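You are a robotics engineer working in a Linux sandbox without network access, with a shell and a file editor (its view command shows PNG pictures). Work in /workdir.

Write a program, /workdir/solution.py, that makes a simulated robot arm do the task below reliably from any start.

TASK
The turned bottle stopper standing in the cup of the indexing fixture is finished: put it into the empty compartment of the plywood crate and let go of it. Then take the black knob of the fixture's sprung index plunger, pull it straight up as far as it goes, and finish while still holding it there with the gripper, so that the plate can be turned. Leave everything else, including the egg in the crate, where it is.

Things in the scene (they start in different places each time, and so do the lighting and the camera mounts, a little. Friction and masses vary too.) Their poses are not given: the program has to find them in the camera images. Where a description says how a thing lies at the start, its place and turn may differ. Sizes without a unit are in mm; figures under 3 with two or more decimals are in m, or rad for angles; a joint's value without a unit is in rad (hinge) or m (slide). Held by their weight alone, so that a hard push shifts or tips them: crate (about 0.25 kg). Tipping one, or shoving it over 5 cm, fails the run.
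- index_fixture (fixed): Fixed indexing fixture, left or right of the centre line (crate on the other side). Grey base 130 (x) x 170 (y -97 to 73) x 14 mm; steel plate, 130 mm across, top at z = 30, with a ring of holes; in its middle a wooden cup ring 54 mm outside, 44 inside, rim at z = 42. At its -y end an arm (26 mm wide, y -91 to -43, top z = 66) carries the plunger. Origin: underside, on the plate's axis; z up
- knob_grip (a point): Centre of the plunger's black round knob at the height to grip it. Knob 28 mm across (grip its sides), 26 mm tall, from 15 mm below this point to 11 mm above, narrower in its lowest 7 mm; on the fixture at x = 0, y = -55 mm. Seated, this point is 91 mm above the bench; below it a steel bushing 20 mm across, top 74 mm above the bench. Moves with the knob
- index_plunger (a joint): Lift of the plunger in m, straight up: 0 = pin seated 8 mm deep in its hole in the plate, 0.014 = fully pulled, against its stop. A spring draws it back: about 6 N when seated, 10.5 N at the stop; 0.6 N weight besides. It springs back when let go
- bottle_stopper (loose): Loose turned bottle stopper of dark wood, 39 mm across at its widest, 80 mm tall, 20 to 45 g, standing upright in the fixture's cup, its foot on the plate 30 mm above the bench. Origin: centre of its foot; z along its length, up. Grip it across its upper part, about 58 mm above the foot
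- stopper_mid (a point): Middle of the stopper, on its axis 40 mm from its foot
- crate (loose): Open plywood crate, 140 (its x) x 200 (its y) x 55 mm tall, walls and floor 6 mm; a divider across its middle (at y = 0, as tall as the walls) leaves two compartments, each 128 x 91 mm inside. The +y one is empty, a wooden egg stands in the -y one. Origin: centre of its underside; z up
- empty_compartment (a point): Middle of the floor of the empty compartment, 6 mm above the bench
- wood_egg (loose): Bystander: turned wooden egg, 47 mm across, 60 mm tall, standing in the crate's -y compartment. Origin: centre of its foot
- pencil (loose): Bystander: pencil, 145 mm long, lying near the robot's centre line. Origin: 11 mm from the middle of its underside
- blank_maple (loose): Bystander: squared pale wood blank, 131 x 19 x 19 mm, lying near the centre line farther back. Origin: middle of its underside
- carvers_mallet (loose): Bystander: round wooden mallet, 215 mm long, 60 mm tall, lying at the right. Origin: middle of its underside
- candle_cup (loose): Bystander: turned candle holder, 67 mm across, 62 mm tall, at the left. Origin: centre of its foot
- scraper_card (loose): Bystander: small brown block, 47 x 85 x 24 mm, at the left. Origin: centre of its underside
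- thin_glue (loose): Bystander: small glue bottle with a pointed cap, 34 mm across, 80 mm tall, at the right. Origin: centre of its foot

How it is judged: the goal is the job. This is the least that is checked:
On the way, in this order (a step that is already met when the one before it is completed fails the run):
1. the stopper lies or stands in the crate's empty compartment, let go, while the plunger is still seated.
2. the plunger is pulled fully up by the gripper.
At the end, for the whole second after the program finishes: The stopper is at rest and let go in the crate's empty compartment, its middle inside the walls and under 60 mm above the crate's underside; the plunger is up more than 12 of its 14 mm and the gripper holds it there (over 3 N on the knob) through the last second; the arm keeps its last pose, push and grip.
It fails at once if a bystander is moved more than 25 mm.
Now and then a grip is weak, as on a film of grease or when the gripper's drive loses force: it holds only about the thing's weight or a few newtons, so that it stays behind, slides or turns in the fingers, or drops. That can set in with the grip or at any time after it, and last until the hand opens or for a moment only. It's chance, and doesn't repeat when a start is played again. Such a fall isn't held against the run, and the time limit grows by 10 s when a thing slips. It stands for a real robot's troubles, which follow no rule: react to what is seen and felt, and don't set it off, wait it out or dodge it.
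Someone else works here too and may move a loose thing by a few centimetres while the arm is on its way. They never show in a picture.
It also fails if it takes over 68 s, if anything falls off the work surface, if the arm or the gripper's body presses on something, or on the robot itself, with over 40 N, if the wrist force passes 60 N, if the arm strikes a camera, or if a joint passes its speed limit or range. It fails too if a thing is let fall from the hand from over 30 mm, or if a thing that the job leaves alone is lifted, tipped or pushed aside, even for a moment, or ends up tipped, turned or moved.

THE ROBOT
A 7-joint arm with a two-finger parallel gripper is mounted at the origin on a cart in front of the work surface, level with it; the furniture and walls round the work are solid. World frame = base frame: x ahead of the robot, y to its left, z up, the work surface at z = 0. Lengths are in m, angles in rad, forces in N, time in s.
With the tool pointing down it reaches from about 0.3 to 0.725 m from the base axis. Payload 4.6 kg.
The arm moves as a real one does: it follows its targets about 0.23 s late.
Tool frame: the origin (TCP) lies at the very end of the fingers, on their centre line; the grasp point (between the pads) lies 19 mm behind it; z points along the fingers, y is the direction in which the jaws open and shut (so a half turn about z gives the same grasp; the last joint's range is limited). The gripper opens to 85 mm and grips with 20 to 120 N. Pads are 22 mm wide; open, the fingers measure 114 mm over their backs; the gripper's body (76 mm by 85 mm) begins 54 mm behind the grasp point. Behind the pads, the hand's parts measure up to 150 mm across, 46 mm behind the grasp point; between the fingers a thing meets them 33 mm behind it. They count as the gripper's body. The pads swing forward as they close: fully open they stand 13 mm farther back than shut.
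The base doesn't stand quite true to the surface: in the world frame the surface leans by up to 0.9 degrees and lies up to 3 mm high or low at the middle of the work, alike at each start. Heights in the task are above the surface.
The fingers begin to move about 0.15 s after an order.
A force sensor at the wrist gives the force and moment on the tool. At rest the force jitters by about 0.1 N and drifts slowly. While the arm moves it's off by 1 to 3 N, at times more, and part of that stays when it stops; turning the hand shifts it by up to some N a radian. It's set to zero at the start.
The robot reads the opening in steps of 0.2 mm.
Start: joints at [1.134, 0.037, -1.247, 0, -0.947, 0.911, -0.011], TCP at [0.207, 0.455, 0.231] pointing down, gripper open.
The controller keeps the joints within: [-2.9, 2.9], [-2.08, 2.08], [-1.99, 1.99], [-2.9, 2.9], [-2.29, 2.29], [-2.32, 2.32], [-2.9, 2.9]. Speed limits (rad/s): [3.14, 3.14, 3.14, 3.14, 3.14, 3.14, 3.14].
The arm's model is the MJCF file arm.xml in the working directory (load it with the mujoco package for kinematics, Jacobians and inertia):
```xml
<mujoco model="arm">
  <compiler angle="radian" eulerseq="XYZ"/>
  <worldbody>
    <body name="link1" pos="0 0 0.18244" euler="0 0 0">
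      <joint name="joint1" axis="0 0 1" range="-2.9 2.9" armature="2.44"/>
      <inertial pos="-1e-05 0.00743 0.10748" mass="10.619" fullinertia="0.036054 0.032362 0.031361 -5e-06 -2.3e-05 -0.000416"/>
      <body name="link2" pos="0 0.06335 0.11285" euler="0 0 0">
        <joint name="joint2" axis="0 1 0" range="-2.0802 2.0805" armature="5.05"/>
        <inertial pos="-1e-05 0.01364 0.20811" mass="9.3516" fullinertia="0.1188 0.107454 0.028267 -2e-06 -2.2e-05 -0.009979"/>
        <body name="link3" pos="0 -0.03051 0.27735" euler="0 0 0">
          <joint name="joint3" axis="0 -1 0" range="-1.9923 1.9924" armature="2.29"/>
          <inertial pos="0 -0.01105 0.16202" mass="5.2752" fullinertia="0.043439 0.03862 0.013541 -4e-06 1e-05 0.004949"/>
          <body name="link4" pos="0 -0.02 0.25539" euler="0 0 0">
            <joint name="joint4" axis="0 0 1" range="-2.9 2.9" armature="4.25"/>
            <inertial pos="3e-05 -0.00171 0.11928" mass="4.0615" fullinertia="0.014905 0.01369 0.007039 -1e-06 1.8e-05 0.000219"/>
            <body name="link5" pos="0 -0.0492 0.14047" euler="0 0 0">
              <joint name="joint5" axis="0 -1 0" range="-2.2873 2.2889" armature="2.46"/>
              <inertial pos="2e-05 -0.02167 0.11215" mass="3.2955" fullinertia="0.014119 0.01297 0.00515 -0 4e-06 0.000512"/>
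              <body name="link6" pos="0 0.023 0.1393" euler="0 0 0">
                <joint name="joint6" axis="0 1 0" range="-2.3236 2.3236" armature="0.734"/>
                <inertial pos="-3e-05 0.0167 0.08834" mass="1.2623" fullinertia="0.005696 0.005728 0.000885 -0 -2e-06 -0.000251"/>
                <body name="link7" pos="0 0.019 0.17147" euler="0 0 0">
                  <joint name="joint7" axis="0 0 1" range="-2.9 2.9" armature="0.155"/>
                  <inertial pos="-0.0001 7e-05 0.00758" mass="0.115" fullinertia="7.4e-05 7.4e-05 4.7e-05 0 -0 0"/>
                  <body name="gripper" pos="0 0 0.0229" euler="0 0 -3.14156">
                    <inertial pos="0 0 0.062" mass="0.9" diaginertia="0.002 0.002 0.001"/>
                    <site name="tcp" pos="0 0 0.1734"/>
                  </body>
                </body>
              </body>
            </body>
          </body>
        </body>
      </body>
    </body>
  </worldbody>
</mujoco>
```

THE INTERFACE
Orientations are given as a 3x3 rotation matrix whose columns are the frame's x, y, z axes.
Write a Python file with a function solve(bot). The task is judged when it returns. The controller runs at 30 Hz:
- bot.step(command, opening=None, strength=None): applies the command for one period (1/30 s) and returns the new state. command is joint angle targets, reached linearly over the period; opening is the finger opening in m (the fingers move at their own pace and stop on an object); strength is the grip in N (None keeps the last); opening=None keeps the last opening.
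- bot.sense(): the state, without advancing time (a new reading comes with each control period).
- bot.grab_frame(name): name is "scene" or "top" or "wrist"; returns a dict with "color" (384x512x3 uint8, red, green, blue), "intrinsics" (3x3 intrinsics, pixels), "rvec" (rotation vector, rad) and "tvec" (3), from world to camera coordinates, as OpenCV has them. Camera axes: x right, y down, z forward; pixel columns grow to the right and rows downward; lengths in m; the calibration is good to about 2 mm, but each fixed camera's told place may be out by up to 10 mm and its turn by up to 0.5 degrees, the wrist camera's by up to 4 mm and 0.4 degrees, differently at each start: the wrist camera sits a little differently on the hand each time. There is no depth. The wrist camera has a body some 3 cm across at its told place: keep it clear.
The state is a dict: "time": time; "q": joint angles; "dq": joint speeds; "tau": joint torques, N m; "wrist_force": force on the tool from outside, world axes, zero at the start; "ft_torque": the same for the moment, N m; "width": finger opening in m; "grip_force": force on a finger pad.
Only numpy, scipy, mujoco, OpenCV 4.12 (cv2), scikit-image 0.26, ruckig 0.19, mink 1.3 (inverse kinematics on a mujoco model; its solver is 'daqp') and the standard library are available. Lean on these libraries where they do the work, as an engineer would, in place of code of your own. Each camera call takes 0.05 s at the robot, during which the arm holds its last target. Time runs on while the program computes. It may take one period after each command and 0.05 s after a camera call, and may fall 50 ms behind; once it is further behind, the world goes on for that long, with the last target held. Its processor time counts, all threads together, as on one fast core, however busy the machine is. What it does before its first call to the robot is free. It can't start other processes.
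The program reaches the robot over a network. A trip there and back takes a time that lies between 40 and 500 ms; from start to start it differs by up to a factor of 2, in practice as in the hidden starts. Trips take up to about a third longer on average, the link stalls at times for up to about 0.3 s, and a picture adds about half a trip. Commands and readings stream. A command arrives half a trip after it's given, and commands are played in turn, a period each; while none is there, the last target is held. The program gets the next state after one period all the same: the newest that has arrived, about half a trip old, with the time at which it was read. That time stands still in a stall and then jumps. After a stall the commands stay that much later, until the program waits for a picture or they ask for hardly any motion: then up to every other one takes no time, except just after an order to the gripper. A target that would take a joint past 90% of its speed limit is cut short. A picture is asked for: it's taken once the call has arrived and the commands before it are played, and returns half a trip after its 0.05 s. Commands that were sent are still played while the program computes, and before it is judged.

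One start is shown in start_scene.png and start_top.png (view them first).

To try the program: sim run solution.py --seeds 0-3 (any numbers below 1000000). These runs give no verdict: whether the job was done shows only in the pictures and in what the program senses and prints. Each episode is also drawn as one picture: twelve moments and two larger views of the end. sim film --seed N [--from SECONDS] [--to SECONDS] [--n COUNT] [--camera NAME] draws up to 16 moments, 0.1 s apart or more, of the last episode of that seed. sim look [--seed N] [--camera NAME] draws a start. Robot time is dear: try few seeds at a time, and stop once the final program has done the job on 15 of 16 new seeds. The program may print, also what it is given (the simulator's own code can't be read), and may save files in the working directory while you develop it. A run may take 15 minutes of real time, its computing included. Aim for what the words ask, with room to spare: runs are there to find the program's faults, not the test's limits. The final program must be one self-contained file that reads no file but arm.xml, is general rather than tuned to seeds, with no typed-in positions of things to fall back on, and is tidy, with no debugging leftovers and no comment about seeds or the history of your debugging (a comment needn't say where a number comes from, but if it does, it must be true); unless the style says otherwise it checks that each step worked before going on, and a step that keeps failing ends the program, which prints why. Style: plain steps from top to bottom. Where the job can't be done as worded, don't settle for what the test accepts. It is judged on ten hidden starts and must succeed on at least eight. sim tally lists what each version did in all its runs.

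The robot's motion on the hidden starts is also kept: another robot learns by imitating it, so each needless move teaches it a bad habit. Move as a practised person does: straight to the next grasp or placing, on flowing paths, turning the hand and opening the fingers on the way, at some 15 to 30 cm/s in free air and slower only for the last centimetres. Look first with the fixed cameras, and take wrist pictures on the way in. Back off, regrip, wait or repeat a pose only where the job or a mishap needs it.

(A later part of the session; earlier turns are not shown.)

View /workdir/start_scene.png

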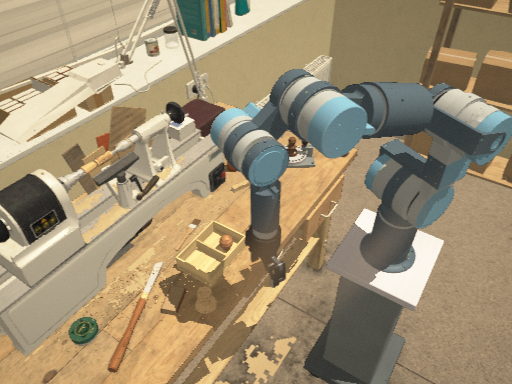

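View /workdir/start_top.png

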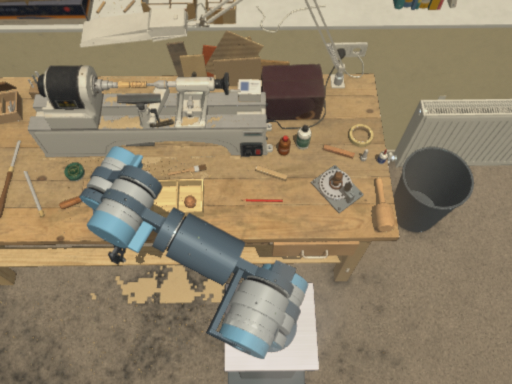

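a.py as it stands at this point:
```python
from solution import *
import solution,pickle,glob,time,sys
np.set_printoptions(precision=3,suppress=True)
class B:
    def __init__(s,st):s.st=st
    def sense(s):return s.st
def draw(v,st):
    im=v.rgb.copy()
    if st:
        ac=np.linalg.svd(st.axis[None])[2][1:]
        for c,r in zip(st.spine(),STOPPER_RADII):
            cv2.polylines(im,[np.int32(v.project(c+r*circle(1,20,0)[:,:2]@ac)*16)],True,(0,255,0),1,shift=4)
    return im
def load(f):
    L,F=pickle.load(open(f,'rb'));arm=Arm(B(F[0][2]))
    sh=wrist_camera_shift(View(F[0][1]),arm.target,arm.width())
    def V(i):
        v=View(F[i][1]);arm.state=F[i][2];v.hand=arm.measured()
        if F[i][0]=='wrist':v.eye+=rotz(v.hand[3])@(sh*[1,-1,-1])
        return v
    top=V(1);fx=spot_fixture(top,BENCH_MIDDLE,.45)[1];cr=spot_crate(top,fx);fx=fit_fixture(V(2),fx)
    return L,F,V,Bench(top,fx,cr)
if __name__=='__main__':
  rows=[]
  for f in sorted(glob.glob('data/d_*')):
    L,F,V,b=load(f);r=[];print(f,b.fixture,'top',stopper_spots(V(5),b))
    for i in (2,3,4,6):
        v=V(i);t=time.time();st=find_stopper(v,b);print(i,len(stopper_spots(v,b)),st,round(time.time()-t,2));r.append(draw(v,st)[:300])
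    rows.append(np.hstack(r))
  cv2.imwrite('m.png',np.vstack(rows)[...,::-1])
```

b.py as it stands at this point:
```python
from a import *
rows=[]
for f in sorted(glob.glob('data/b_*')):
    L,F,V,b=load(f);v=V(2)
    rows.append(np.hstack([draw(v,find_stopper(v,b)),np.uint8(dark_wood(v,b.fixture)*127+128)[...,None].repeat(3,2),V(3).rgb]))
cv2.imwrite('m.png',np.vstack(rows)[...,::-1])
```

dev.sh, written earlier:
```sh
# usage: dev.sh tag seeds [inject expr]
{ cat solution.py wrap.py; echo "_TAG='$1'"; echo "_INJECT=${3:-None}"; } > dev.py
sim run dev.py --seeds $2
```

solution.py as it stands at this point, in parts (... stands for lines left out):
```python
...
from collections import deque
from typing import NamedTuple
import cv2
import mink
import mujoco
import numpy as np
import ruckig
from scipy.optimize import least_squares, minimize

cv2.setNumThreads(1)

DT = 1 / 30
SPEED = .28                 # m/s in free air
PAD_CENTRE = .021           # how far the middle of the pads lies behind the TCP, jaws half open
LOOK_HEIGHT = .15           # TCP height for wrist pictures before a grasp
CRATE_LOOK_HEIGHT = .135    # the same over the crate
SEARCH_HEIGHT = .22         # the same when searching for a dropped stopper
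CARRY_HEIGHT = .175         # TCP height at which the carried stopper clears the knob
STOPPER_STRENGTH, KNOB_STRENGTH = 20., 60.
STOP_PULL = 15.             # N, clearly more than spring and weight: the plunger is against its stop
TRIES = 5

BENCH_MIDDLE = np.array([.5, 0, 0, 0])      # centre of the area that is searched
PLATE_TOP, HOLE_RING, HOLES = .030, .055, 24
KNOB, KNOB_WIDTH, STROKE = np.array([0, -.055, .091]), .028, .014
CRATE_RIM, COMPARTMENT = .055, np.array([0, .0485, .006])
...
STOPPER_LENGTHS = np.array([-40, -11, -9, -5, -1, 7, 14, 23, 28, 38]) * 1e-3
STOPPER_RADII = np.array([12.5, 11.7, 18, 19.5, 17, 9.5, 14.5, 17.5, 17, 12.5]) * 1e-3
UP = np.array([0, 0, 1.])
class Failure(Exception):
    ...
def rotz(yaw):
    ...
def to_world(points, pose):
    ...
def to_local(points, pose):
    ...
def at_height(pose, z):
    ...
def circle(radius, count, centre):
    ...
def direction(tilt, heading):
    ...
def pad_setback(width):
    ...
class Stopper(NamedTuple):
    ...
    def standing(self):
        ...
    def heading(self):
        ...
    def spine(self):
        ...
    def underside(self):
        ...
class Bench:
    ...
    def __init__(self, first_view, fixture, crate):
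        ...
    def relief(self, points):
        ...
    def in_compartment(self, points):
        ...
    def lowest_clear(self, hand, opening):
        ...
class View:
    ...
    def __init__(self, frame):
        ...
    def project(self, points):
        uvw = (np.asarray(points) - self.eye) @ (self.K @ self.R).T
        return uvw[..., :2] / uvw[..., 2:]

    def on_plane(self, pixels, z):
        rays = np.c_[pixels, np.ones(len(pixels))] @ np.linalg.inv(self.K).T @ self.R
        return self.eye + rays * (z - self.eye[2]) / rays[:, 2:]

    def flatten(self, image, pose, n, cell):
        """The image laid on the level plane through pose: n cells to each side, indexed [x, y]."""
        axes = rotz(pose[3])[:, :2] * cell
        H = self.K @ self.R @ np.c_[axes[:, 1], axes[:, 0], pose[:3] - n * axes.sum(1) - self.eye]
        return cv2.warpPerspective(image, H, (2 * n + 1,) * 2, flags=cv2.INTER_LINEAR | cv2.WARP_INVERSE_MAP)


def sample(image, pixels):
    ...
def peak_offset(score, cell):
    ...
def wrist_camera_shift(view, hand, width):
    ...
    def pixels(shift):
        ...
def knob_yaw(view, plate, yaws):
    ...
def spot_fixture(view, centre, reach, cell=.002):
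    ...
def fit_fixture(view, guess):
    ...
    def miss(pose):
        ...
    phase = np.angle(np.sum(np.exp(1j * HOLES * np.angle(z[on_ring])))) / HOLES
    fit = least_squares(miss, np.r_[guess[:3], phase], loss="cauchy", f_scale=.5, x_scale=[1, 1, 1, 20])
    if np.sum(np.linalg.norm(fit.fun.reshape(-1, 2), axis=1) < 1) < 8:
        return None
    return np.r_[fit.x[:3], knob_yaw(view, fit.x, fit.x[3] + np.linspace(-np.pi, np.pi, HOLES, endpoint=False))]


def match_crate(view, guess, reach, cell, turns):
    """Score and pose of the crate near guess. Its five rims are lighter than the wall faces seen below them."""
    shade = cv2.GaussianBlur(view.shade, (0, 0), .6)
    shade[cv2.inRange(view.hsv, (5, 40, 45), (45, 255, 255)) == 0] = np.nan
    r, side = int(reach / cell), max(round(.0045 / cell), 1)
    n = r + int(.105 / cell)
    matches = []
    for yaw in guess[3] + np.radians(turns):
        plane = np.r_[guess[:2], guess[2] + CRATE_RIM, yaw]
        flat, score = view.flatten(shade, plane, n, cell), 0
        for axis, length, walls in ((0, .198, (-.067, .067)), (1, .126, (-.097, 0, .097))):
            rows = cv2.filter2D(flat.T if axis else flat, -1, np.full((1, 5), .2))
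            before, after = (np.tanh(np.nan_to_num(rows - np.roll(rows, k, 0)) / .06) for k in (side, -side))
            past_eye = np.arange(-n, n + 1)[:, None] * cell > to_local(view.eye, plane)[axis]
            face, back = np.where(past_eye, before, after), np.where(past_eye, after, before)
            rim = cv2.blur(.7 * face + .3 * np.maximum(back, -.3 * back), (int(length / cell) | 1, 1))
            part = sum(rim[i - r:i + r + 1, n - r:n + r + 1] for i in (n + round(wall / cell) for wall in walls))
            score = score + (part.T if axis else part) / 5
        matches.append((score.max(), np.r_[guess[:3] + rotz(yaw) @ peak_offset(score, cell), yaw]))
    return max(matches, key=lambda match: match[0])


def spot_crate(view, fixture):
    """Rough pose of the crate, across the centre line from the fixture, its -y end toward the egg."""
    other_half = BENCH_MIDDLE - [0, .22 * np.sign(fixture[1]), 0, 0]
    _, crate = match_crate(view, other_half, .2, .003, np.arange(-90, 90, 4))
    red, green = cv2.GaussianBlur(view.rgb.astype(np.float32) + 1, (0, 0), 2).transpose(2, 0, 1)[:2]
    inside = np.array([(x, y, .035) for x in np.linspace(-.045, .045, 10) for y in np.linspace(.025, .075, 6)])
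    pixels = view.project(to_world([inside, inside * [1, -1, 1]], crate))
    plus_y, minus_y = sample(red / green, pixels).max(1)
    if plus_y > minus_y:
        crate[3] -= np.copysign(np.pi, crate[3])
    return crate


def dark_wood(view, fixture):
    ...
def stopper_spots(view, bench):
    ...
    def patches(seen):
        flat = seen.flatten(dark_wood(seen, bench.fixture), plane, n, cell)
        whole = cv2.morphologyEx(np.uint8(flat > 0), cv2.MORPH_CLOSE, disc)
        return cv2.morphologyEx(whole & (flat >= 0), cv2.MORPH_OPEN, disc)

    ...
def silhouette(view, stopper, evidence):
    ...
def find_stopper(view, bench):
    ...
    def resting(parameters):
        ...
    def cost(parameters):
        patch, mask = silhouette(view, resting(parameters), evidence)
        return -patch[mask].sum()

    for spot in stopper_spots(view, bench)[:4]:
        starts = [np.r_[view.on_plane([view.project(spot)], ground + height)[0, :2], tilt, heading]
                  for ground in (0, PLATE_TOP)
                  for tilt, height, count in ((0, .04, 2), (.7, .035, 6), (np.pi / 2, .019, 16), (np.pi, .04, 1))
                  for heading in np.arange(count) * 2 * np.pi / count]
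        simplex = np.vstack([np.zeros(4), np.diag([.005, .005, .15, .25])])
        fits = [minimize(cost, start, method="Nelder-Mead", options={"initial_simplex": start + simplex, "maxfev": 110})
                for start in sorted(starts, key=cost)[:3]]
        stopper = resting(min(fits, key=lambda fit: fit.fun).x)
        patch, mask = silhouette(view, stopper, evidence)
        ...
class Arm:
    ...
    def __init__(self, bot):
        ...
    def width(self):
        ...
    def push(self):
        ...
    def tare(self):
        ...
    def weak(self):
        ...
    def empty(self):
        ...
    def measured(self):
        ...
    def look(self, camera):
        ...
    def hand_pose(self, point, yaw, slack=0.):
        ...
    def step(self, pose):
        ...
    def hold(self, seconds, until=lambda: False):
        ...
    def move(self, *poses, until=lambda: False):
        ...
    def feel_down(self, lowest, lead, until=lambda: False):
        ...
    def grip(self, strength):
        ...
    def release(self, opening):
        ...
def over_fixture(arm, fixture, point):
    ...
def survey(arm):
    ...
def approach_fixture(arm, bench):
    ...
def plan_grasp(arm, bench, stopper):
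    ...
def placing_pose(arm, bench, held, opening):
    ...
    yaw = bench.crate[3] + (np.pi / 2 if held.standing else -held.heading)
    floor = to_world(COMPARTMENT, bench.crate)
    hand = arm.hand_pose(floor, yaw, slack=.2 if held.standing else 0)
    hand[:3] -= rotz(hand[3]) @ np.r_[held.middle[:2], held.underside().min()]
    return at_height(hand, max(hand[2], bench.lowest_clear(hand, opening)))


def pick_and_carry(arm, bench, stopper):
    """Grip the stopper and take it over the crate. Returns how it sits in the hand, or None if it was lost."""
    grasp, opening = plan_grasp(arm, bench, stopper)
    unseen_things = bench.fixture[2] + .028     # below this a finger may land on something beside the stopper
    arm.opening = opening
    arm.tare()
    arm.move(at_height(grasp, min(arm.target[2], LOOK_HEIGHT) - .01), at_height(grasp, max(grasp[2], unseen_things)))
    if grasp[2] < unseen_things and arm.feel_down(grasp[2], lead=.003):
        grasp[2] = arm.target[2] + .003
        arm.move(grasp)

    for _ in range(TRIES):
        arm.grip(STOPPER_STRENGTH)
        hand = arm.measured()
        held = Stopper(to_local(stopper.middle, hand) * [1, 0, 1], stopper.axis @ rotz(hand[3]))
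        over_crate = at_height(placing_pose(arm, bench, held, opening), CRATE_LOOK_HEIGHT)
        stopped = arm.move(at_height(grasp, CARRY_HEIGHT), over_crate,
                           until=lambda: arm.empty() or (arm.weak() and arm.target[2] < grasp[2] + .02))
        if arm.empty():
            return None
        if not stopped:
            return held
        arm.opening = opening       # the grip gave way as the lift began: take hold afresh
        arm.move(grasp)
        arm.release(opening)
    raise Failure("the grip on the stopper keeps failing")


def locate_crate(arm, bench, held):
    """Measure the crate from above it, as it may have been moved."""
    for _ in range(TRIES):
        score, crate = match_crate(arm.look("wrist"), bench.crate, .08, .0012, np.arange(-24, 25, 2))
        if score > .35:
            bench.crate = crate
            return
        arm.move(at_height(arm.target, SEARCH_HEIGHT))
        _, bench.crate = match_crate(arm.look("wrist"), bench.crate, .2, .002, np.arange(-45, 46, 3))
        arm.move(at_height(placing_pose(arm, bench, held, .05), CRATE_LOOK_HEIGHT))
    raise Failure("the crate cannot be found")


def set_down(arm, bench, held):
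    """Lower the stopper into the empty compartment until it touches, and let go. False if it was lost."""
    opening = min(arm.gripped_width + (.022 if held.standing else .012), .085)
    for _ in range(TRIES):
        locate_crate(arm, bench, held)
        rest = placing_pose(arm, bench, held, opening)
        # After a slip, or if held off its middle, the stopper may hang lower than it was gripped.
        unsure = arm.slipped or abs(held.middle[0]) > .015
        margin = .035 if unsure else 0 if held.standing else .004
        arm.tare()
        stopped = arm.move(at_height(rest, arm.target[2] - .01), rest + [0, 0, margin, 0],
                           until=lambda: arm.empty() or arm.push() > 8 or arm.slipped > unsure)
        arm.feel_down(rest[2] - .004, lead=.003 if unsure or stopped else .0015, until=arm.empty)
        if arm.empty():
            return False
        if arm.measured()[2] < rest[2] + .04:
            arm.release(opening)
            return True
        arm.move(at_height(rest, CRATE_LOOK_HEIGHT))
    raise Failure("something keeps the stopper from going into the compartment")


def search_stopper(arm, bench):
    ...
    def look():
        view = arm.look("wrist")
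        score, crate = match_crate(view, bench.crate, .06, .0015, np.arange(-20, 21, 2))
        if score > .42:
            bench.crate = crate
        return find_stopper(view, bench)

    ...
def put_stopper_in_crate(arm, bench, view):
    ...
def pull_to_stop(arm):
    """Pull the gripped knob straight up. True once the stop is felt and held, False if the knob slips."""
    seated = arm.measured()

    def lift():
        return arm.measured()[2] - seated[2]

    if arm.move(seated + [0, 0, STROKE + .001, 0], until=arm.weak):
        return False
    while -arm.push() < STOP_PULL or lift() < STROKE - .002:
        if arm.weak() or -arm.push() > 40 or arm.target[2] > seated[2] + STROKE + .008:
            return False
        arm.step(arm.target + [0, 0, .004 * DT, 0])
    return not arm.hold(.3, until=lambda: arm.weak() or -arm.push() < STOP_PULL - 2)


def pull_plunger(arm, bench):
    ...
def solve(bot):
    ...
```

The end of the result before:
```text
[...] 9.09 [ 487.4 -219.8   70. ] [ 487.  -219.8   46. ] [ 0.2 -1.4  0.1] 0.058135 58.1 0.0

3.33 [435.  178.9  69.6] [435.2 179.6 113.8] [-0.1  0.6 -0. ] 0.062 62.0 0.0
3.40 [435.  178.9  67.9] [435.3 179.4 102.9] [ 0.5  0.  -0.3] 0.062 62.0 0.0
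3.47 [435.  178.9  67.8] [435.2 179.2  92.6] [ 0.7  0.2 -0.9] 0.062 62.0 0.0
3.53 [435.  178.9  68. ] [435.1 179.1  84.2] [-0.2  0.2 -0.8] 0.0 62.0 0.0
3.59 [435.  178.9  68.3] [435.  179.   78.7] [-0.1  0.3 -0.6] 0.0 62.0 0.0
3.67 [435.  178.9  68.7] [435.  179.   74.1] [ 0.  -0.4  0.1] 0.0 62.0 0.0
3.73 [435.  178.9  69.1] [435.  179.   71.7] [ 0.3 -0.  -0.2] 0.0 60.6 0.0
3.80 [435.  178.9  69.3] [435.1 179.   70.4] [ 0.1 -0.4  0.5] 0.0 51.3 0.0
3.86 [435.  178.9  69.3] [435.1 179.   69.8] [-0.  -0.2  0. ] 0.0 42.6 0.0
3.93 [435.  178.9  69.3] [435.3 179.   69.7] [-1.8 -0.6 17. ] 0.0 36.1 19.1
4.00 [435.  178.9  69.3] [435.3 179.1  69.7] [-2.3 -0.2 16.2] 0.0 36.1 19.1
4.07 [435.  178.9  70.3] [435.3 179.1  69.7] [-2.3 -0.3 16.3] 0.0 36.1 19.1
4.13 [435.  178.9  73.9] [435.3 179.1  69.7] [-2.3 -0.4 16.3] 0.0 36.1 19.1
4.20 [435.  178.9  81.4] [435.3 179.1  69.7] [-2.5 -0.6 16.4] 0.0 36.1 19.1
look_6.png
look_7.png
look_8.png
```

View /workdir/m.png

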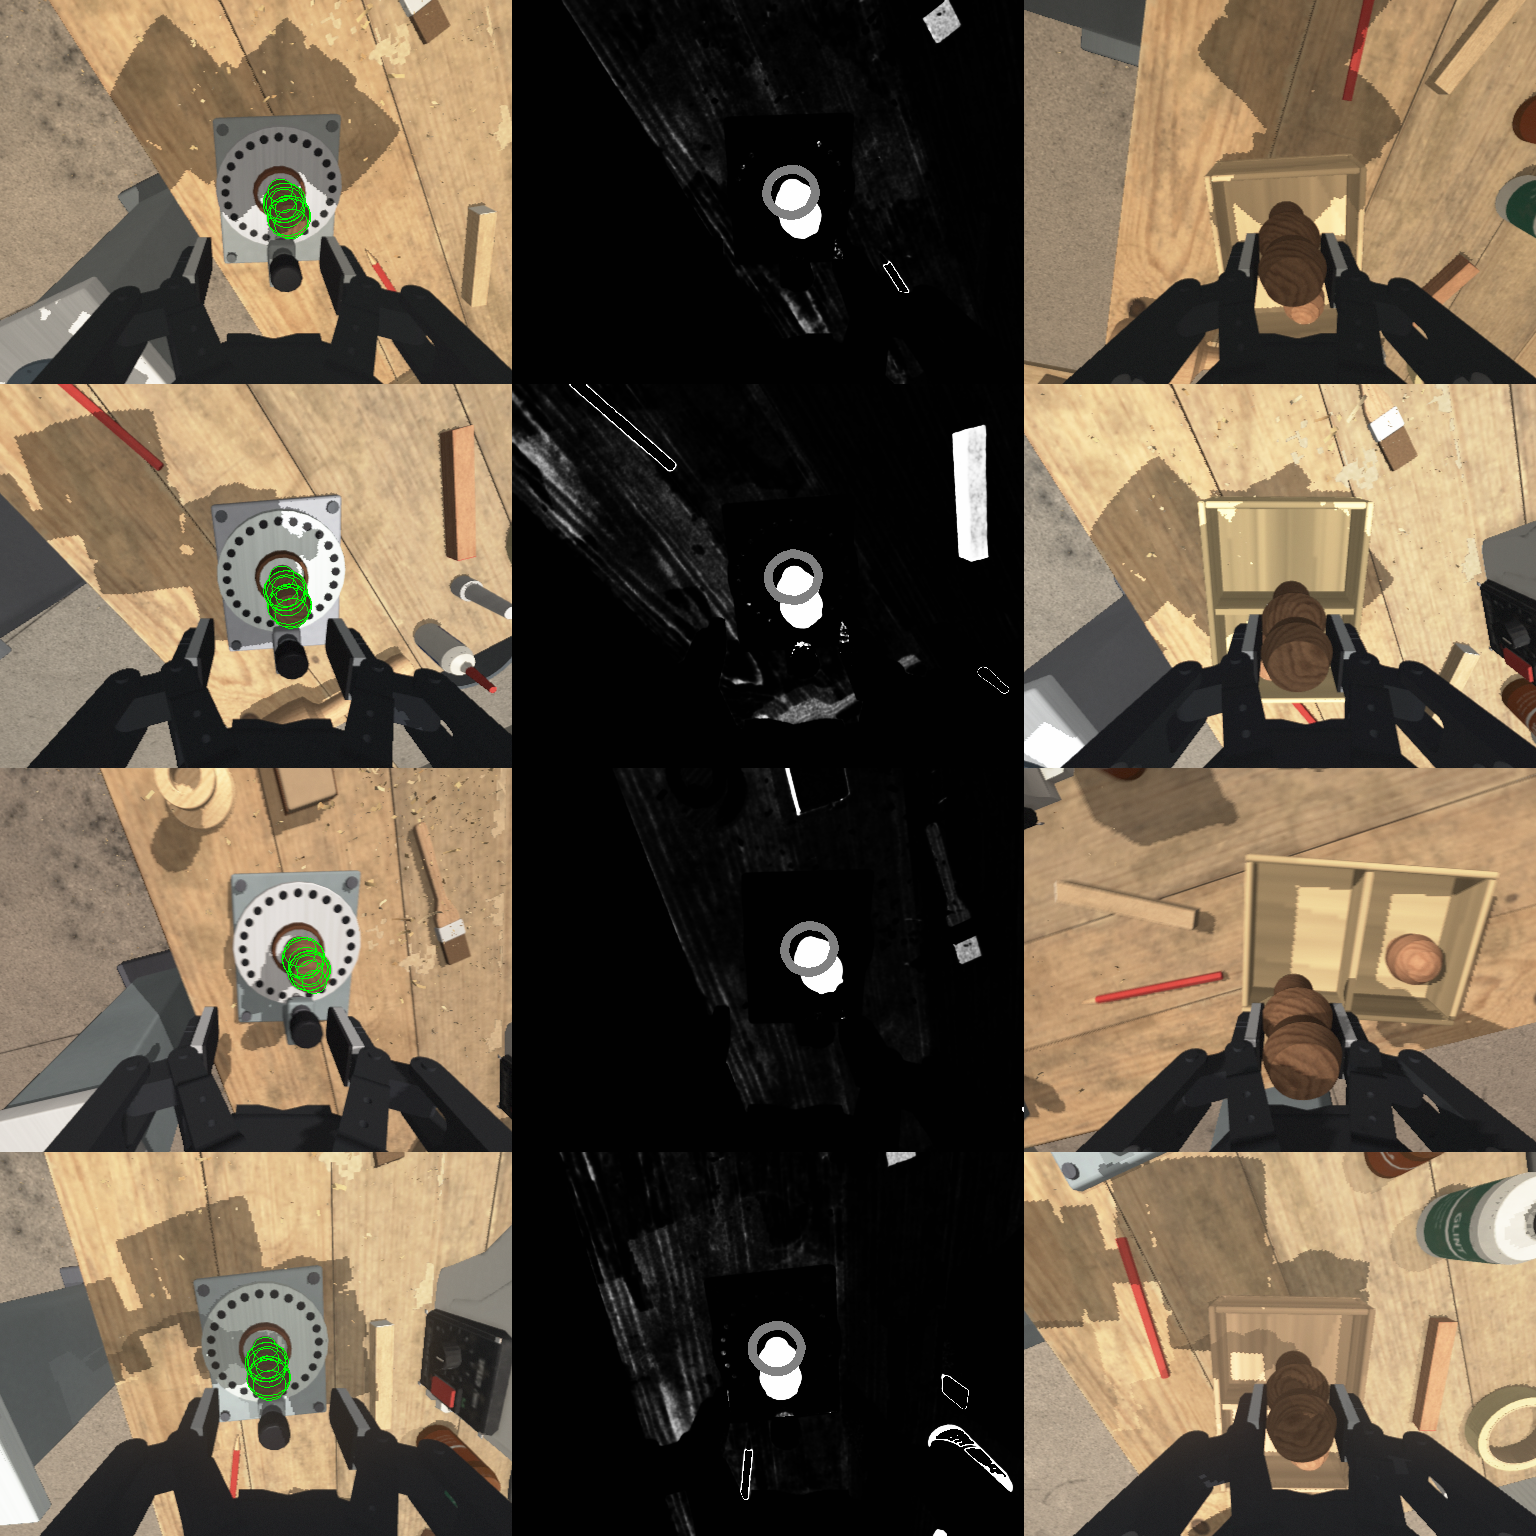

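```bash
cd /workdir; python - <<'E'
s=open('solution.py').read()
s=s.replace('''        stopper = resting(min(fits, key=lambda fit: fit.fun).x)
''','''        best = min(fits, key=lambda fit: fit.fun)
        upright = minimize(lambda xy: cost([*xy, 0, 0]), best.x[:2], method="Nelder-Mead",
                           options={"initial_simplex": best.x[:2] + simplex[:3, :2], "maxfev": 40})
        # Leaning as far past the line of sight looks the same as upright, and is less likely.
        stopper = resting([*upright.x, 0, 0] if upright.fun < .9 * best.fun else best.x)
''')
s=s.replace("20., 60.","20., 45.")
s=s.replace('''        arm.step(arm.target + [0, 0, .004 * DT, 0])
''','''        arm.step(arm.target + [0, 0, .002 * DT, 0])
    arm.step(arm.target - [0, 0, .0006, 0])     # takes back what the lagging arm has yet to do
''')
s=s.replace('''    if arm.move(seated + [0, 0, STROKE + .001, 0], until=arm.weak):
        return False
    while -arm.push() < STOP_PULL or lift() < STROKE - .002:
        if arm.weak() or -arm.push() > 40 or arm.target[2] > seated[2] + STROKE + .008:''','''    if arm.move(seated + [0, 0, STROKE + .001, 0], until=arm.weak):
        return False
    while -arm.push() < STOP_PULL or lift() < STROKE - .002:
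        if arm.weak() or -arm.push() > 35 or arm.target[2] > seated[2] + STROKE + .006:''')
open('solution.py','w').write(s)
E
cat > b.py <<'E'
from a import *
import re
src=open('solution.py').read()
src=src[src.index('def match_crate'):src.index('def spot_crate')].replace("yaw]))\n    return max(matches, key=lambda match: match[0])","yaw],score))\n    return matches")
exec(src)
for f in sorted(glob.glob('data/[ab]_*')):
    L,F,V,b=load(f);v=V(3);c=b.crate.copy();c[2]=b.fixture[2]
    M=match_crate(v,c,.08,.0012,np.arange(-24,25,2));s,p,_=max(M,key=lambda m:m[0]);sec=(0,)
    for _,q,S in M:
        r=len(S)//2;i=(rotz(-q[3])@(p[:3]-c[:3]))/.0012+r;I,J=np.indices(S.shape)
        S=np.where(np.hypot(I-i[0],J-i[1])*.0012>.015,S,0)
        if S.max()>sec[0]: sec=(S.max(),peak_offset(S,.0012)-(i-r)*.0012)
    print(f,round(s,2),sec, find_stopper(V(2),b))
E
python b.py; python a.py | cut -c1-120
```

```text
data/a_096389.pkl 0.52 (np.float32(0.36552277), array([0.   , 0.016, 0.   ])) Stopper(middle=array([ 0.565, -0.2  ,  0.069]), axis=array([0., 0., 1.]))
data/a_470843.pkl 0.48 (np.float32(0.37417832), array([-0.   ,  0.038,  0.   ])) Stopper(middle=array([0.465, 0.211, 0.07 ]), axis=array([0., 0., 1.]))
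data/a_685291.pkl 0.46 (np.float32(0.3093751), array([0.   , 0.034, 0.   ])) Stopper(middle=array([0.442, 0.125, 0.071]), axis=array([0., 0., 1.]))
data/a_927597.pkl 0.49 (np.float32(0.41849142), array([0.   , 0.082, 0.   ])) Stopper(middle=array([0.477, 0.242, 0.07 ]), axis=array([0., 0., 1.]))
data/b_050448.pkl 0.37 (np.float32(0.30341318), array([-0.001,  0.043,  0.   ])) Stopper(middle=array([0.435, 0.179, 0.071]), axis=array([0., 0., 1.]))
data/b_346138.pkl 0.46 (np.float32(0.3466246), array([0.   , 0.024, 0.   ])) Stopper(middle=array([ 0.506, -0.261,  0.07 ]), axis=array([0., 0., 1.]))
data/b_448594.pkl 0.87 (np.float32(0.66536367), array([0.016, 0.   , 0.   ])) Stopper(middle=array([0.459, 0.313, 0.07 ]), axis=array([0., 0., 1.]))
data/b_734413.pkl 0.41 (np.float32(0.31283247), array([-0.001,  0.052,  0.   ])) Stopper(middle=array([0.502, 0.086, 0.07 ]), axis=array([0., 0., 1.]))
data/d_166547.pkl [ 0.444  0.263  0.    -0.154] top [array([0.537, 0.063, 0.025]), array([ 0.413, -0.186,  0.025]), arra
2 1 Stopper(middle=array([0.446, 0.263, 0.07 ]), axis=array([0., 0., 1.])) 0.11
3 1 Stopper(middle=array([0.557, 0.064, 0.034]), axis=array([-0.706,  0.354,  0.614])) 0.11
4 2 Stopper(middle=array([0.558, 0.064, 0.019]), axis=array([ 0.899, -0.432, -0.073])) 0.11
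6 2 Stopper(middle=array([0.558, 0.065, 0.019]), axis=array([ 0.904, -0.422, -0.072])) 0.11
data/d_342231.pkl [ 0.481  0.318 -0.001  0.278] top [array([0.475, 0.432, 0.025])]
2 1 Stopper(middle=array([0.482, 0.316, 0.069]), axis=array([0., 0., 1.])) 0.11
3 0 None 0.03
4 0 None 0.03
6 0 None 0.03
data/d_467040.pkl [ 0.419 -0.242  0.001  0.04 ] top [array([0.549, 0.124, 0.025])]
2 1 Stopper(middle=array([ 0.418, -0.244,  0.071]), axis=array([0., 0., 1.])) 0.11
3 1 Stopper(middle=array([0.497, 0.056, 0.021]), axis=array([-0.658,  0.752, -0.038])) 0.11
4 2 Stopper(middle=array([0.555, 0.121, 0.027]), axis=array([-0.895,  0.283,  0.345])) 0.11
6 1 Stopper(middle=array([0.555, 0.121, 0.025]), axis=array([-0.914,  0.288,  0.287])) 0.11
data/d_802347.pkl [0.455 0.156 0.    0.088] top []
2 1 Stopper(middle=array([0.455, 0.154, 0.07 ]), axis=array([0., 0., 1.])) 0.11
3 1 Stopper(middle=array([0.582, 0.035, 0.02 ]), axis=array([-0.829, -0.559, -0.006])) 0.11
4 1 Stopper(middle=array([0.602, 0.009, 0.02 ]), axis=array([-0.289, -0.957, -0.012])) 0.11
6 1 Stopper(middle=array([0.603, 0.008, 0.02 ]), axis=array([-0.28, -0.96,  0.  ])) 0.11
data/d_829003.pkl [ 0.477 -0.097  0.001 -0.06 ] top []
2 1 Stopper(middle=array([ 0.478, -0.099,  0.071]), axis=array([0., 0., 1.])) 0.11
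3 0 None 0.03
4 1 Stopper(middle=array([0.407, 0.028, 0.02 ]), axis=array([-0.997,  0.025, -0.07 ])) 0.11
6 1 Stopper(middle=array([0.407, 0.028, 0.02 ]), axis=array([-0.998,  0.064, -0.02 ])) 0.11
data/d_925445.pkl [ 0.434 -0.272  0.001 -0.21 ] top []
2 3 Stopper(middle=array([ 0.436, -0.272,  0.071]), axis=array([0., 0., 1.])) 0.1
3 1 Stopper(middle=array([ 0.501, -0.076,  0.02 ]), axis=array([-0.986, -0.163, -0.019])) 0.11
4 1 Stopper(middle=array([ 0.558, -0.077,  0.02 ]), axis=array([-0.716, -0.694, -0.078])) 0.1
6 1 Stopper(middle=array([ 0.576, -0.1  ,  0.021]), axis=array([-0.807, -0.589,  0.037])) 0.1
```

```bash
cd /workdir; python - <<'E'
s=open('solution.py').read()
s=s.replace('''            rim = cv2.blur(.7 * face + .3 * np.maximum(back, -.3 * back), (int(length / cell) | 1, 1))
''','''            # A rim that should be in sight and is not counts against the pose; a hidden one does not.
            rim = .7 * face + .3 * np.maximum(back, -.3 * back) - np.float32(.25) * np.isfinite(rows)
            rim = cv2.blur(rim, (int(length / cell) | 1, 1))
''')
open('solution.py','w').write(s)
E
python b.py | cut -c1-90; cat > c.py <<'E'
from a import *
for f in sorted(glob.glob('data/p*')):
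    v=View(pickle.load(open(f,'rb'))['top']);fx=spot_fixture(v,BENCH_MIDDLE,.45)[1]
    print(f,spot_crate(v,fx),match_crate(v,BENCH_MIDDLE - [0, .22 * np.sign(fx[1]), 0, 0], .2, .003, np.arange(-90, 90, 4))[0])
for f in sorted(glob.glob('data/d_*')):
    L,F,V,b=load(f);print(f,b.crate)
    for i in (3,4,6): print('   ',match_crate(V(i), b.crate, .06, .0015, np.arange(-20, 21, 2)))
E
python c.py
```

```text
data/a_096389.pkl 0.33 (np.float32(0.17865604), array([ 0.02, -0.  ,  0.  ])) Stopper(midd
data/a_470843.pkl 0.32 (np.float32(0.17452464), array([-0.   ,  0.038,  0.   ])) Stopper(m
data/a_685291.pkl 0.31 (np.float32(0.15185812), array([0.   , 0.042, 0.   ])) Stopper(midd
data/a_927597.pkl 0.35 (np.float32(0.22113802), array([ 0.003, -0.015,  0.   ])) Stopper(m
data/b_050448.pkl 0.24 (np.float32(0.13449883), array([0.024, 0.   , 0.   ])) Stopper(midd
data/b_346138.pkl 0.3 (np.float32(0.15328848), array([0.016, 0.   , 0.   ])) Stopper(middl
data/b_448594.pkl 0.63 (np.float32(0.4312419), array([-0.02,  0.  ,  0.  ])) Stopper(middl
data/b_734413.pkl 0.25 (np.float32(0.122560315), array([-0.   ,  0.016,  0.   ])) Stopper(
data/p00.pkl [ 0.472  0.214  0.    -0.105] 0.47231033
data/p01.pkl [ 0.531 -0.219  0.     0.244] 0.5004332
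data/p02.pkl [ 0.466 -0.116  0.     0.175] 0.51993203
data/p03.pkl [ 0.568 -0.255  0.    -0.314] 0.30444637
data/p04.pkl [ 0.504  0.111  0.    -0.105] 0.36752427
data/p05.pkl [ 0.502 -0.148  0.    -0.454] 0.5113208
data/p06.pkl [ 0.585 -0.22   0.    -0.175] 0.4183238
data/p07.pkl [0.526 0.15  0.    0.314] 0.5231399
data/p08.pkl [ 0.496 -0.283  0.    -0.105] 0.51239026
data/p09.pkl [0.448 0.221 0.    0.384] 0.39079732
data/p10.pkl [ 0.5   -0.267  0.     0.314] 0.48784953
data/p11.pkl [ 0.47  -0.221  0.    -0.384] 0.38649344
data/p12.pkl [ 0.479  0.167  0.    -0.384] 0.5278643
data/p13.pkl [ 0.554 -0.255  0.    -0.384] 0.3429265
data/p14.pkl [0.428 0.137 0.    0.244] 0.44667518
data/p15.pkl [ 0.418 -0.189  0.     0.105] 0.5222664
data/p16.pkl [0.458 0.203 0.    0.384] 0.45386493
data/p17.pkl [ 0.503 -0.275  0.    -0.105] 0.5014814
data/p18.pkl [0.416 0.136 0.    0.035] 0.30466443
data/p19.pkl [0.49  0.157 0.    0.035] 0.34818983
data/d_166547.pkl [ 0.568 -0.255  0.    -0.314]
    (np.float32(0.18328017), array([ 0.588, -0.252,  0.   , -0.314]))
    (np.float32(0.22588809), array([ 0.587, -0.25 ,  0.   , -0.349]))
    (np.float32(0.077522196), array([ 0.597, -0.217,  0.   , -0.314]))
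data/d_342231.pkl [ 0.496 -0.283  0.    -0.105]
    (np.float32(-0.2345732), array([ 0.469, -0.203,  0.   , -0.454]))
    (np.float32(-0.16595061), array([ 0.453, -0.22 ,  0.   , -0.07 ]))
    (np.float32(-0.25), array([ 0.416, -0.311,  0.   , -0.454]))
data/d_467040.pkl [0.448 0.221 0.    0.384]
    (np.float32(0.121197), array([0.439, 0.219, 0.   , 0.419]))
    (np.float32(0.16723046), array([0.437, 0.219, 0.   , 0.419]))
    (np.float32(0.09189563), array([0.439, 0.219, 0.   , 0.419]))
data/d_802347.pkl [ 0.585 -0.22   0.    -0.175]
    (np.float32(0.04992708), array([ 0.58 , -0.214,  0.   , -0.209]))
    (np.float32(0.224565), array([ 0.583, -0.213,  0.   , -0.175]))
    (np.float32(0.0674351), array([ 0.585, -0.206,  0.   , -0.175]))
data/d_829003.pkl [0.526 0.15  0.    0.314]
    (np.float32(0.61140215), array([0.521, 0.146, 0.   , 0.314]))
    (np.float32(0.7024454), array([0.521, 0.145, 0.   , 0.314]))
    (np.float32(0.6622405), array([0.521, 0.145, 0.   , 0.314]))
data/d_925445.pkl [ 0.504  0.111  0.    -0.105]
    (np.float32(0.04256423), array([ 0.513,  0.116,  0.   , -0.07 ]))
    (np.float32(0.057135712), array([ 0.513,  0.116,  0.   , -0.07 ]))
    (np.float32(0.027330114), array([ 0.513,  0.116,  0.   , -0.07 ]))
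```

```bash
cd /workdir; python - <<'E'
s=open('solution.py').read()
s=s.replace("def flatten(self, image, pose, n, cell):","def flatten(self, image, pose, n, cell, outside=0.):")
s=s.replace("(2 * n + 1,) * 2, flags=cv2.INTER_LINEAR | cv2.WARP_INVERSE_MAP)","(2 * n + 1,) * 2, flags=cv2.INTER_LINEAR | cv2.WARP_INVERSE_MAP,\n                                   borderValue=outside)")
s=s.replace("view.flatten(shade, plane, n, cell), 0","view.flatten(shade, plane, n, cell, outside=np.nan), 0")
s=s.replace("bench.fixture), plane, n, cell)","bench.fixture), plane, n, cell, outside=-1.)")
s=s.replace("if score > .35:","if score > .18:").replace("if score > .42:","if score > .1:")
s=s.replace("CRATE_LOOK_HEIGHT = .135    # the same over the crate\n","")
s=s.replace("# TCP height for wrist pictures before a grasp","# TCP height for wrist pictures on the way in")
s=s.replace('''def pick_and_carry(''','''def over_crate(arm, bench, held):
    """Above the placing pose, set back so that the camera sees the divider past the fingers."""
    hand = placing_pose(arm, bench, held, .05)
    return at_height(np.r_[to_world([-.02, 0, 0], hand), hand[3]], LOOK_HEIGHT)


def pick_and_carry(''')
s=s.replace('''        over_crate = at_height(placing_pose(arm, bench, held, opening), CRATE_LOOK_HEIGHT)
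        stopped = arm.move(at_height(grasp, CARRY_HEIGHT), over_crate,''','''        stopped = arm.move(at_height(grasp, CARRY_HEIGHT), over_crate(arm, bench, held),''')
s=s.replace("arm.move(at_height(placing_pose(arm, bench, held, .05), CRATE_LOOK_HEIGHT))","arm.move(over_crate(arm, bench, held))")
s=s.replace("arm.move(at_height(rest, CRATE_LOOK_HEIGHT))","arm.move(at_height(rest, LOOK_HEIGHT), over_crate(arm, bench, held))")
open('solution.py','w').write(s)
E
python c.py | tail -24;  bash dev.sh c 14-19 | grep -v -e drawn -e printed
```

```text
data/d_166547.pkl [ 0.568 -0.255  0.    -0.314]
    (np.float32(0.18328017), array([ 0.588, -0.252,  0.   , -0.314]))
    (np.float32(0.22588809), array([ 0.587, -0.25 ,  0.   , -0.349]))
    (np.float32(0.11896534), array([ 0.585, -0.25 ,  0.   , -0.349]))
data/d_342231.pkl [ 0.496 -0.283  0.    -0.105]
    (np.float32(0.0), array([ 0.416, -0.311,  0.   , -0.454]))
    (np.float32(0.02255274), array([ 0.46 , -0.216,  0.   , -0.175]))
    (np.float32(0.0), array([ 0.416, -0.311,  0.   , -0.454]))
data/d_467040.pkl [0.448 0.221 0.    0.384]
    (np.float32(0.27552786), array([0.439, 0.219, 0.   , 0.419]))
    (np.float32(0.3113358), array([0.437, 0.219, 0.   , 0.419]))
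    (np.float32(0.2470344), array([0.437, 0.219, 0.   , 0.419]))
data/d_802347.pkl [ 0.585 -0.22   0.    -0.175]
    (np.float32(0.11346091), array([ 0.58 , -0.214,  0.   , -0.209]))
    (np.float32(0.224565), array([ 0.583, -0.213,  0.   , -0.175]))
    (np.float32(0.1268336), array([ 0.585, -0.206,  0.   , -0.175]))
data/d_829003.pkl [0.526 0.15  0.    0.314]
    (np.float32(0.61140215), array([0.521, 0.146, 0.   , 0.314]))
    (np.float32(0.7024454), array([0.521, 0.145, 0.   , 0.314]))
    (np.float32(0.6622405), array([0.521, 0.145, 0.   , 0.314]))
data/d_925445.pkl [ 0.504  0.111  0.    -0.105]
    (np.float32(0.20898542), array([ 0.513,  0.116,  0.   , -0.07 ]))
    (np.float32(0.21650966), array([ 0.513,  0.116,  0.   , -0.07 ]))
    (np.float32(0.19778061), array([ 0.513,  0.116,  0.   , -0.07 ]))
seed 14: ran (15.72 s, 0.27 s of it while the program computed)
  peaks (forces smoothed over 0.04 s; joint_speed as a share of its limit): {'wrist_N': 20.12, 'joint_speed': 0.3}
      0.33 match_crate ((0.44685608), ([0.4279, 0.1371, 0.    , 0.2443]))
      3.51 fit_fixture [ 0.5766 -0.1541 -0.0006  0.3155]
      3.63 find_stopper Stopper(middle=([ 0.5776, -0.1531,  0.0694]), axis=([0., 0., 1.]))
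      3.63 plan_grasp (([ 0.5776, -0.1531,  0.0664,  1.885 ]), 0.062)
      7.20 pick_and_carry Stopper(middle=([0.0001, 0.    , 0.0011]), axis=([0., 0., 1.]))
      7.41 match_crate ((0.4065021), ([ 0.433 ,  0.1247, -0.0006,  0.2094]))
      9.14 set_down True
      14.34 pull_to_stop True
    The stopper is in the crate and the plunger is held at its stop.
    log c_811407
    end force [  7.0167   1.446  -19.4676] 0.0264 45.358310791198164
seed 15: ran (16.84 s, 0.28 s of it while the program computed)
  peaks (forces smoothed over 0.04 s; joint_speed as a share of its limit): {'wrist_N': 22.77, 'joint_speed': 0.21}
      0.43 match_crate ((0.501557), ([ 0.5033, -0.2746,  0.    , -0.1047]))
      2.42 fit_fixture [ 0.4905  0.2235 -0.0003 -0.2596]
      2.54 find_stopper Stopper(middle=([0.494 , 0.2242, 0.0697]), axis=([0., 0., 1.]))
      2.54 plan_grasp (([0.494 , 0.2242, 0.0667, 1.2566]), 0.062)
      7.98 pick_and_carry Stopper(middle=([-0.0001,  0.    ,  0.0016]), axis=([0., 0., 1.]))
      8.47 match_crate ((0.3575138), ([ 0.5089, -0.2842, -0.0003, -0.1745]))
      10.53 set_down True
      15.44 pull_to_stop True
    The stopper is in the crate and the plunger is held at its stop.
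    log c_624908
    end force [  6.6826  -2.4183 -21.2483] 0.0264 45.523004728602245
seed 16: ran (17.14 s, 0.26 s of it while the program computed)
  peaks (forces smoothed over 0.04 s; joint_speed as a share of its limit): {'wrist_N': 21.18, 'joint_speed': 0.25}
      0.36 match_crate ((0.4543075), ([0.4583, 0.2031, 0.    , 0.384 ]))
      3.67 fit_fixture [ 0.4524 -0.2199  0.0009 -0.3208]
      3.79 find_stopper Stopper(middle=([ 0.4521, -0.2219,  0.0709]), axis=([0., 0., 1.]))
      3.79 plan_grasp (([ 0.4521, -0.2219,  0.0679,  1.0996]), 0.062)
      7.70 pick_and_carry Stopper(middle=([-0.    ,  0.    ,  0.0011]), axis=([0., 0., 1.]))
      7.92 match_crate ((0.49218506), ([0.4675, 0.2129, 0.0009, 0.3491]))
      10.21 set_down True
      15.76 pull_to_stop True
    The stopper is in the crate and the plunger is held at its stop.
    log c_407851
    end force [  7.3635   2.4199 -19.668 ] 0.0264 45.41059799026698
seed 17: ran (13.77 s, 0.28 s of it while the program computed)
  peaks (forces smoothed over 0.04 s; joint_speed as a share of its limit): {'wrist_N': 29.1, 'joint_speed': 0.25}
      0.42 match_crate ((0.522498), ([ 0.4184, -0.1894,  0.    ,  0.1047]))
      2.83 fit_fixture [ 0.519   0.0937 -0.0007 -0.0122]
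      2.96 find_stopper Stopper(middle=([0.518 , 0.0921, 0.0693]), axis=([0., 0., 1.]))
      2.96 plan_grasp (([0.518 , 0.0921, 0.0663, 1.4661]), 0.062)
      6.29 pick_and_carry Stopper(middle=([-0.0001,  0.    ,  0.0012]), axis=([0., 0., 1.]))
      6.69 match_crate ((0.34790576), ([ 0.4346, -0.1949, -0.0007,  0.1047]))
      8.47 set_down True
      12.37 pull_to_stop True
    The stopper is in the crate and the plunger is held at its stop.
    log c_603342
    end force [  8.902   -1.7027 -27.207 ] 0.0264 45.89704888290726
seed 18: ran (15.46 s, 0.28 s of it while the program computed)
  peaks (forces smoothed over 0.04 s; joint_speed as a share of its limit): {'wrist_N': 27.53, 'joint_speed': 0.21}
      0.39 match_crate ((0.30386835), ([0.4159, 0.136 , 0.    , 0.0349]))
      3.77 fit_fixture [ 0.568  -0.1622 -0.0004 -0.6306]
      3.89 find_stopper Stopper(middle=([ 0.5674, -0.1619,  0.0696]), axis=([0., 0., 1.]))
      3.89 plan_grasp (([ 0.5674, -0.1619,  0.0666,  0.8901]), 0.062)
      7.54 pick_and_carry Stopper(middle=([-0.0002,  0.    ,  0.0012]), axis=([0., 0., 1.]))
      7.78 match_crate ((0.36955824), ([ 0.4176,  0.1289, -0.0004,  0.0698]))
      9.56 set_down True
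      14.05 pull_to_stop True
    The stopper is in the crate and the plunger is held at its stop.
    log c_442924
    end force [  8.6947  -2.1917 -26.2773] 0.0264 45.8031976246275
seed 19: ran (16.4 s, 0.28 s of it while the program computed)
  peaks (forces smoothed over 0.04 s; joint_speed as a share of its limit): {'wrist_N': 28.24, 'joint_speed': 0.22}
      0.54 match_crate ((0.34881684), ([0.4902, 0.1566, 0.    , 0.0349]))
      4.08 fit_fixture [ 0.5662 -0.2142 -0.0008 -0.8067]
      4.20 find_stopper Stopper(middle=([ 0.5682, -0.2154,  0.0692]), axis=([0., 0., 1.]))
      4.20 plan_grasp (([ 0.5682, -0.2154,  0.0662,  0.733 ]), 0.062)
      8.00 pick_and_carry Stopper(middle=([-0.0002,  0.    ,  0.0008]), axis=([0., 0., 1.]))
      8.27 match_crate ((0.43285298), ([ 0.487 ,  0.1457, -0.0008,  0.0349]))
      10.24 set_down True
      14.99 pull_to_stop True
    The stopper is in the crate and the plunger is held at its stop.
    log c_741544
    end force [  7.987   -2.3394 -27.5148] 0.0264 45.867360380943865
6 run
```

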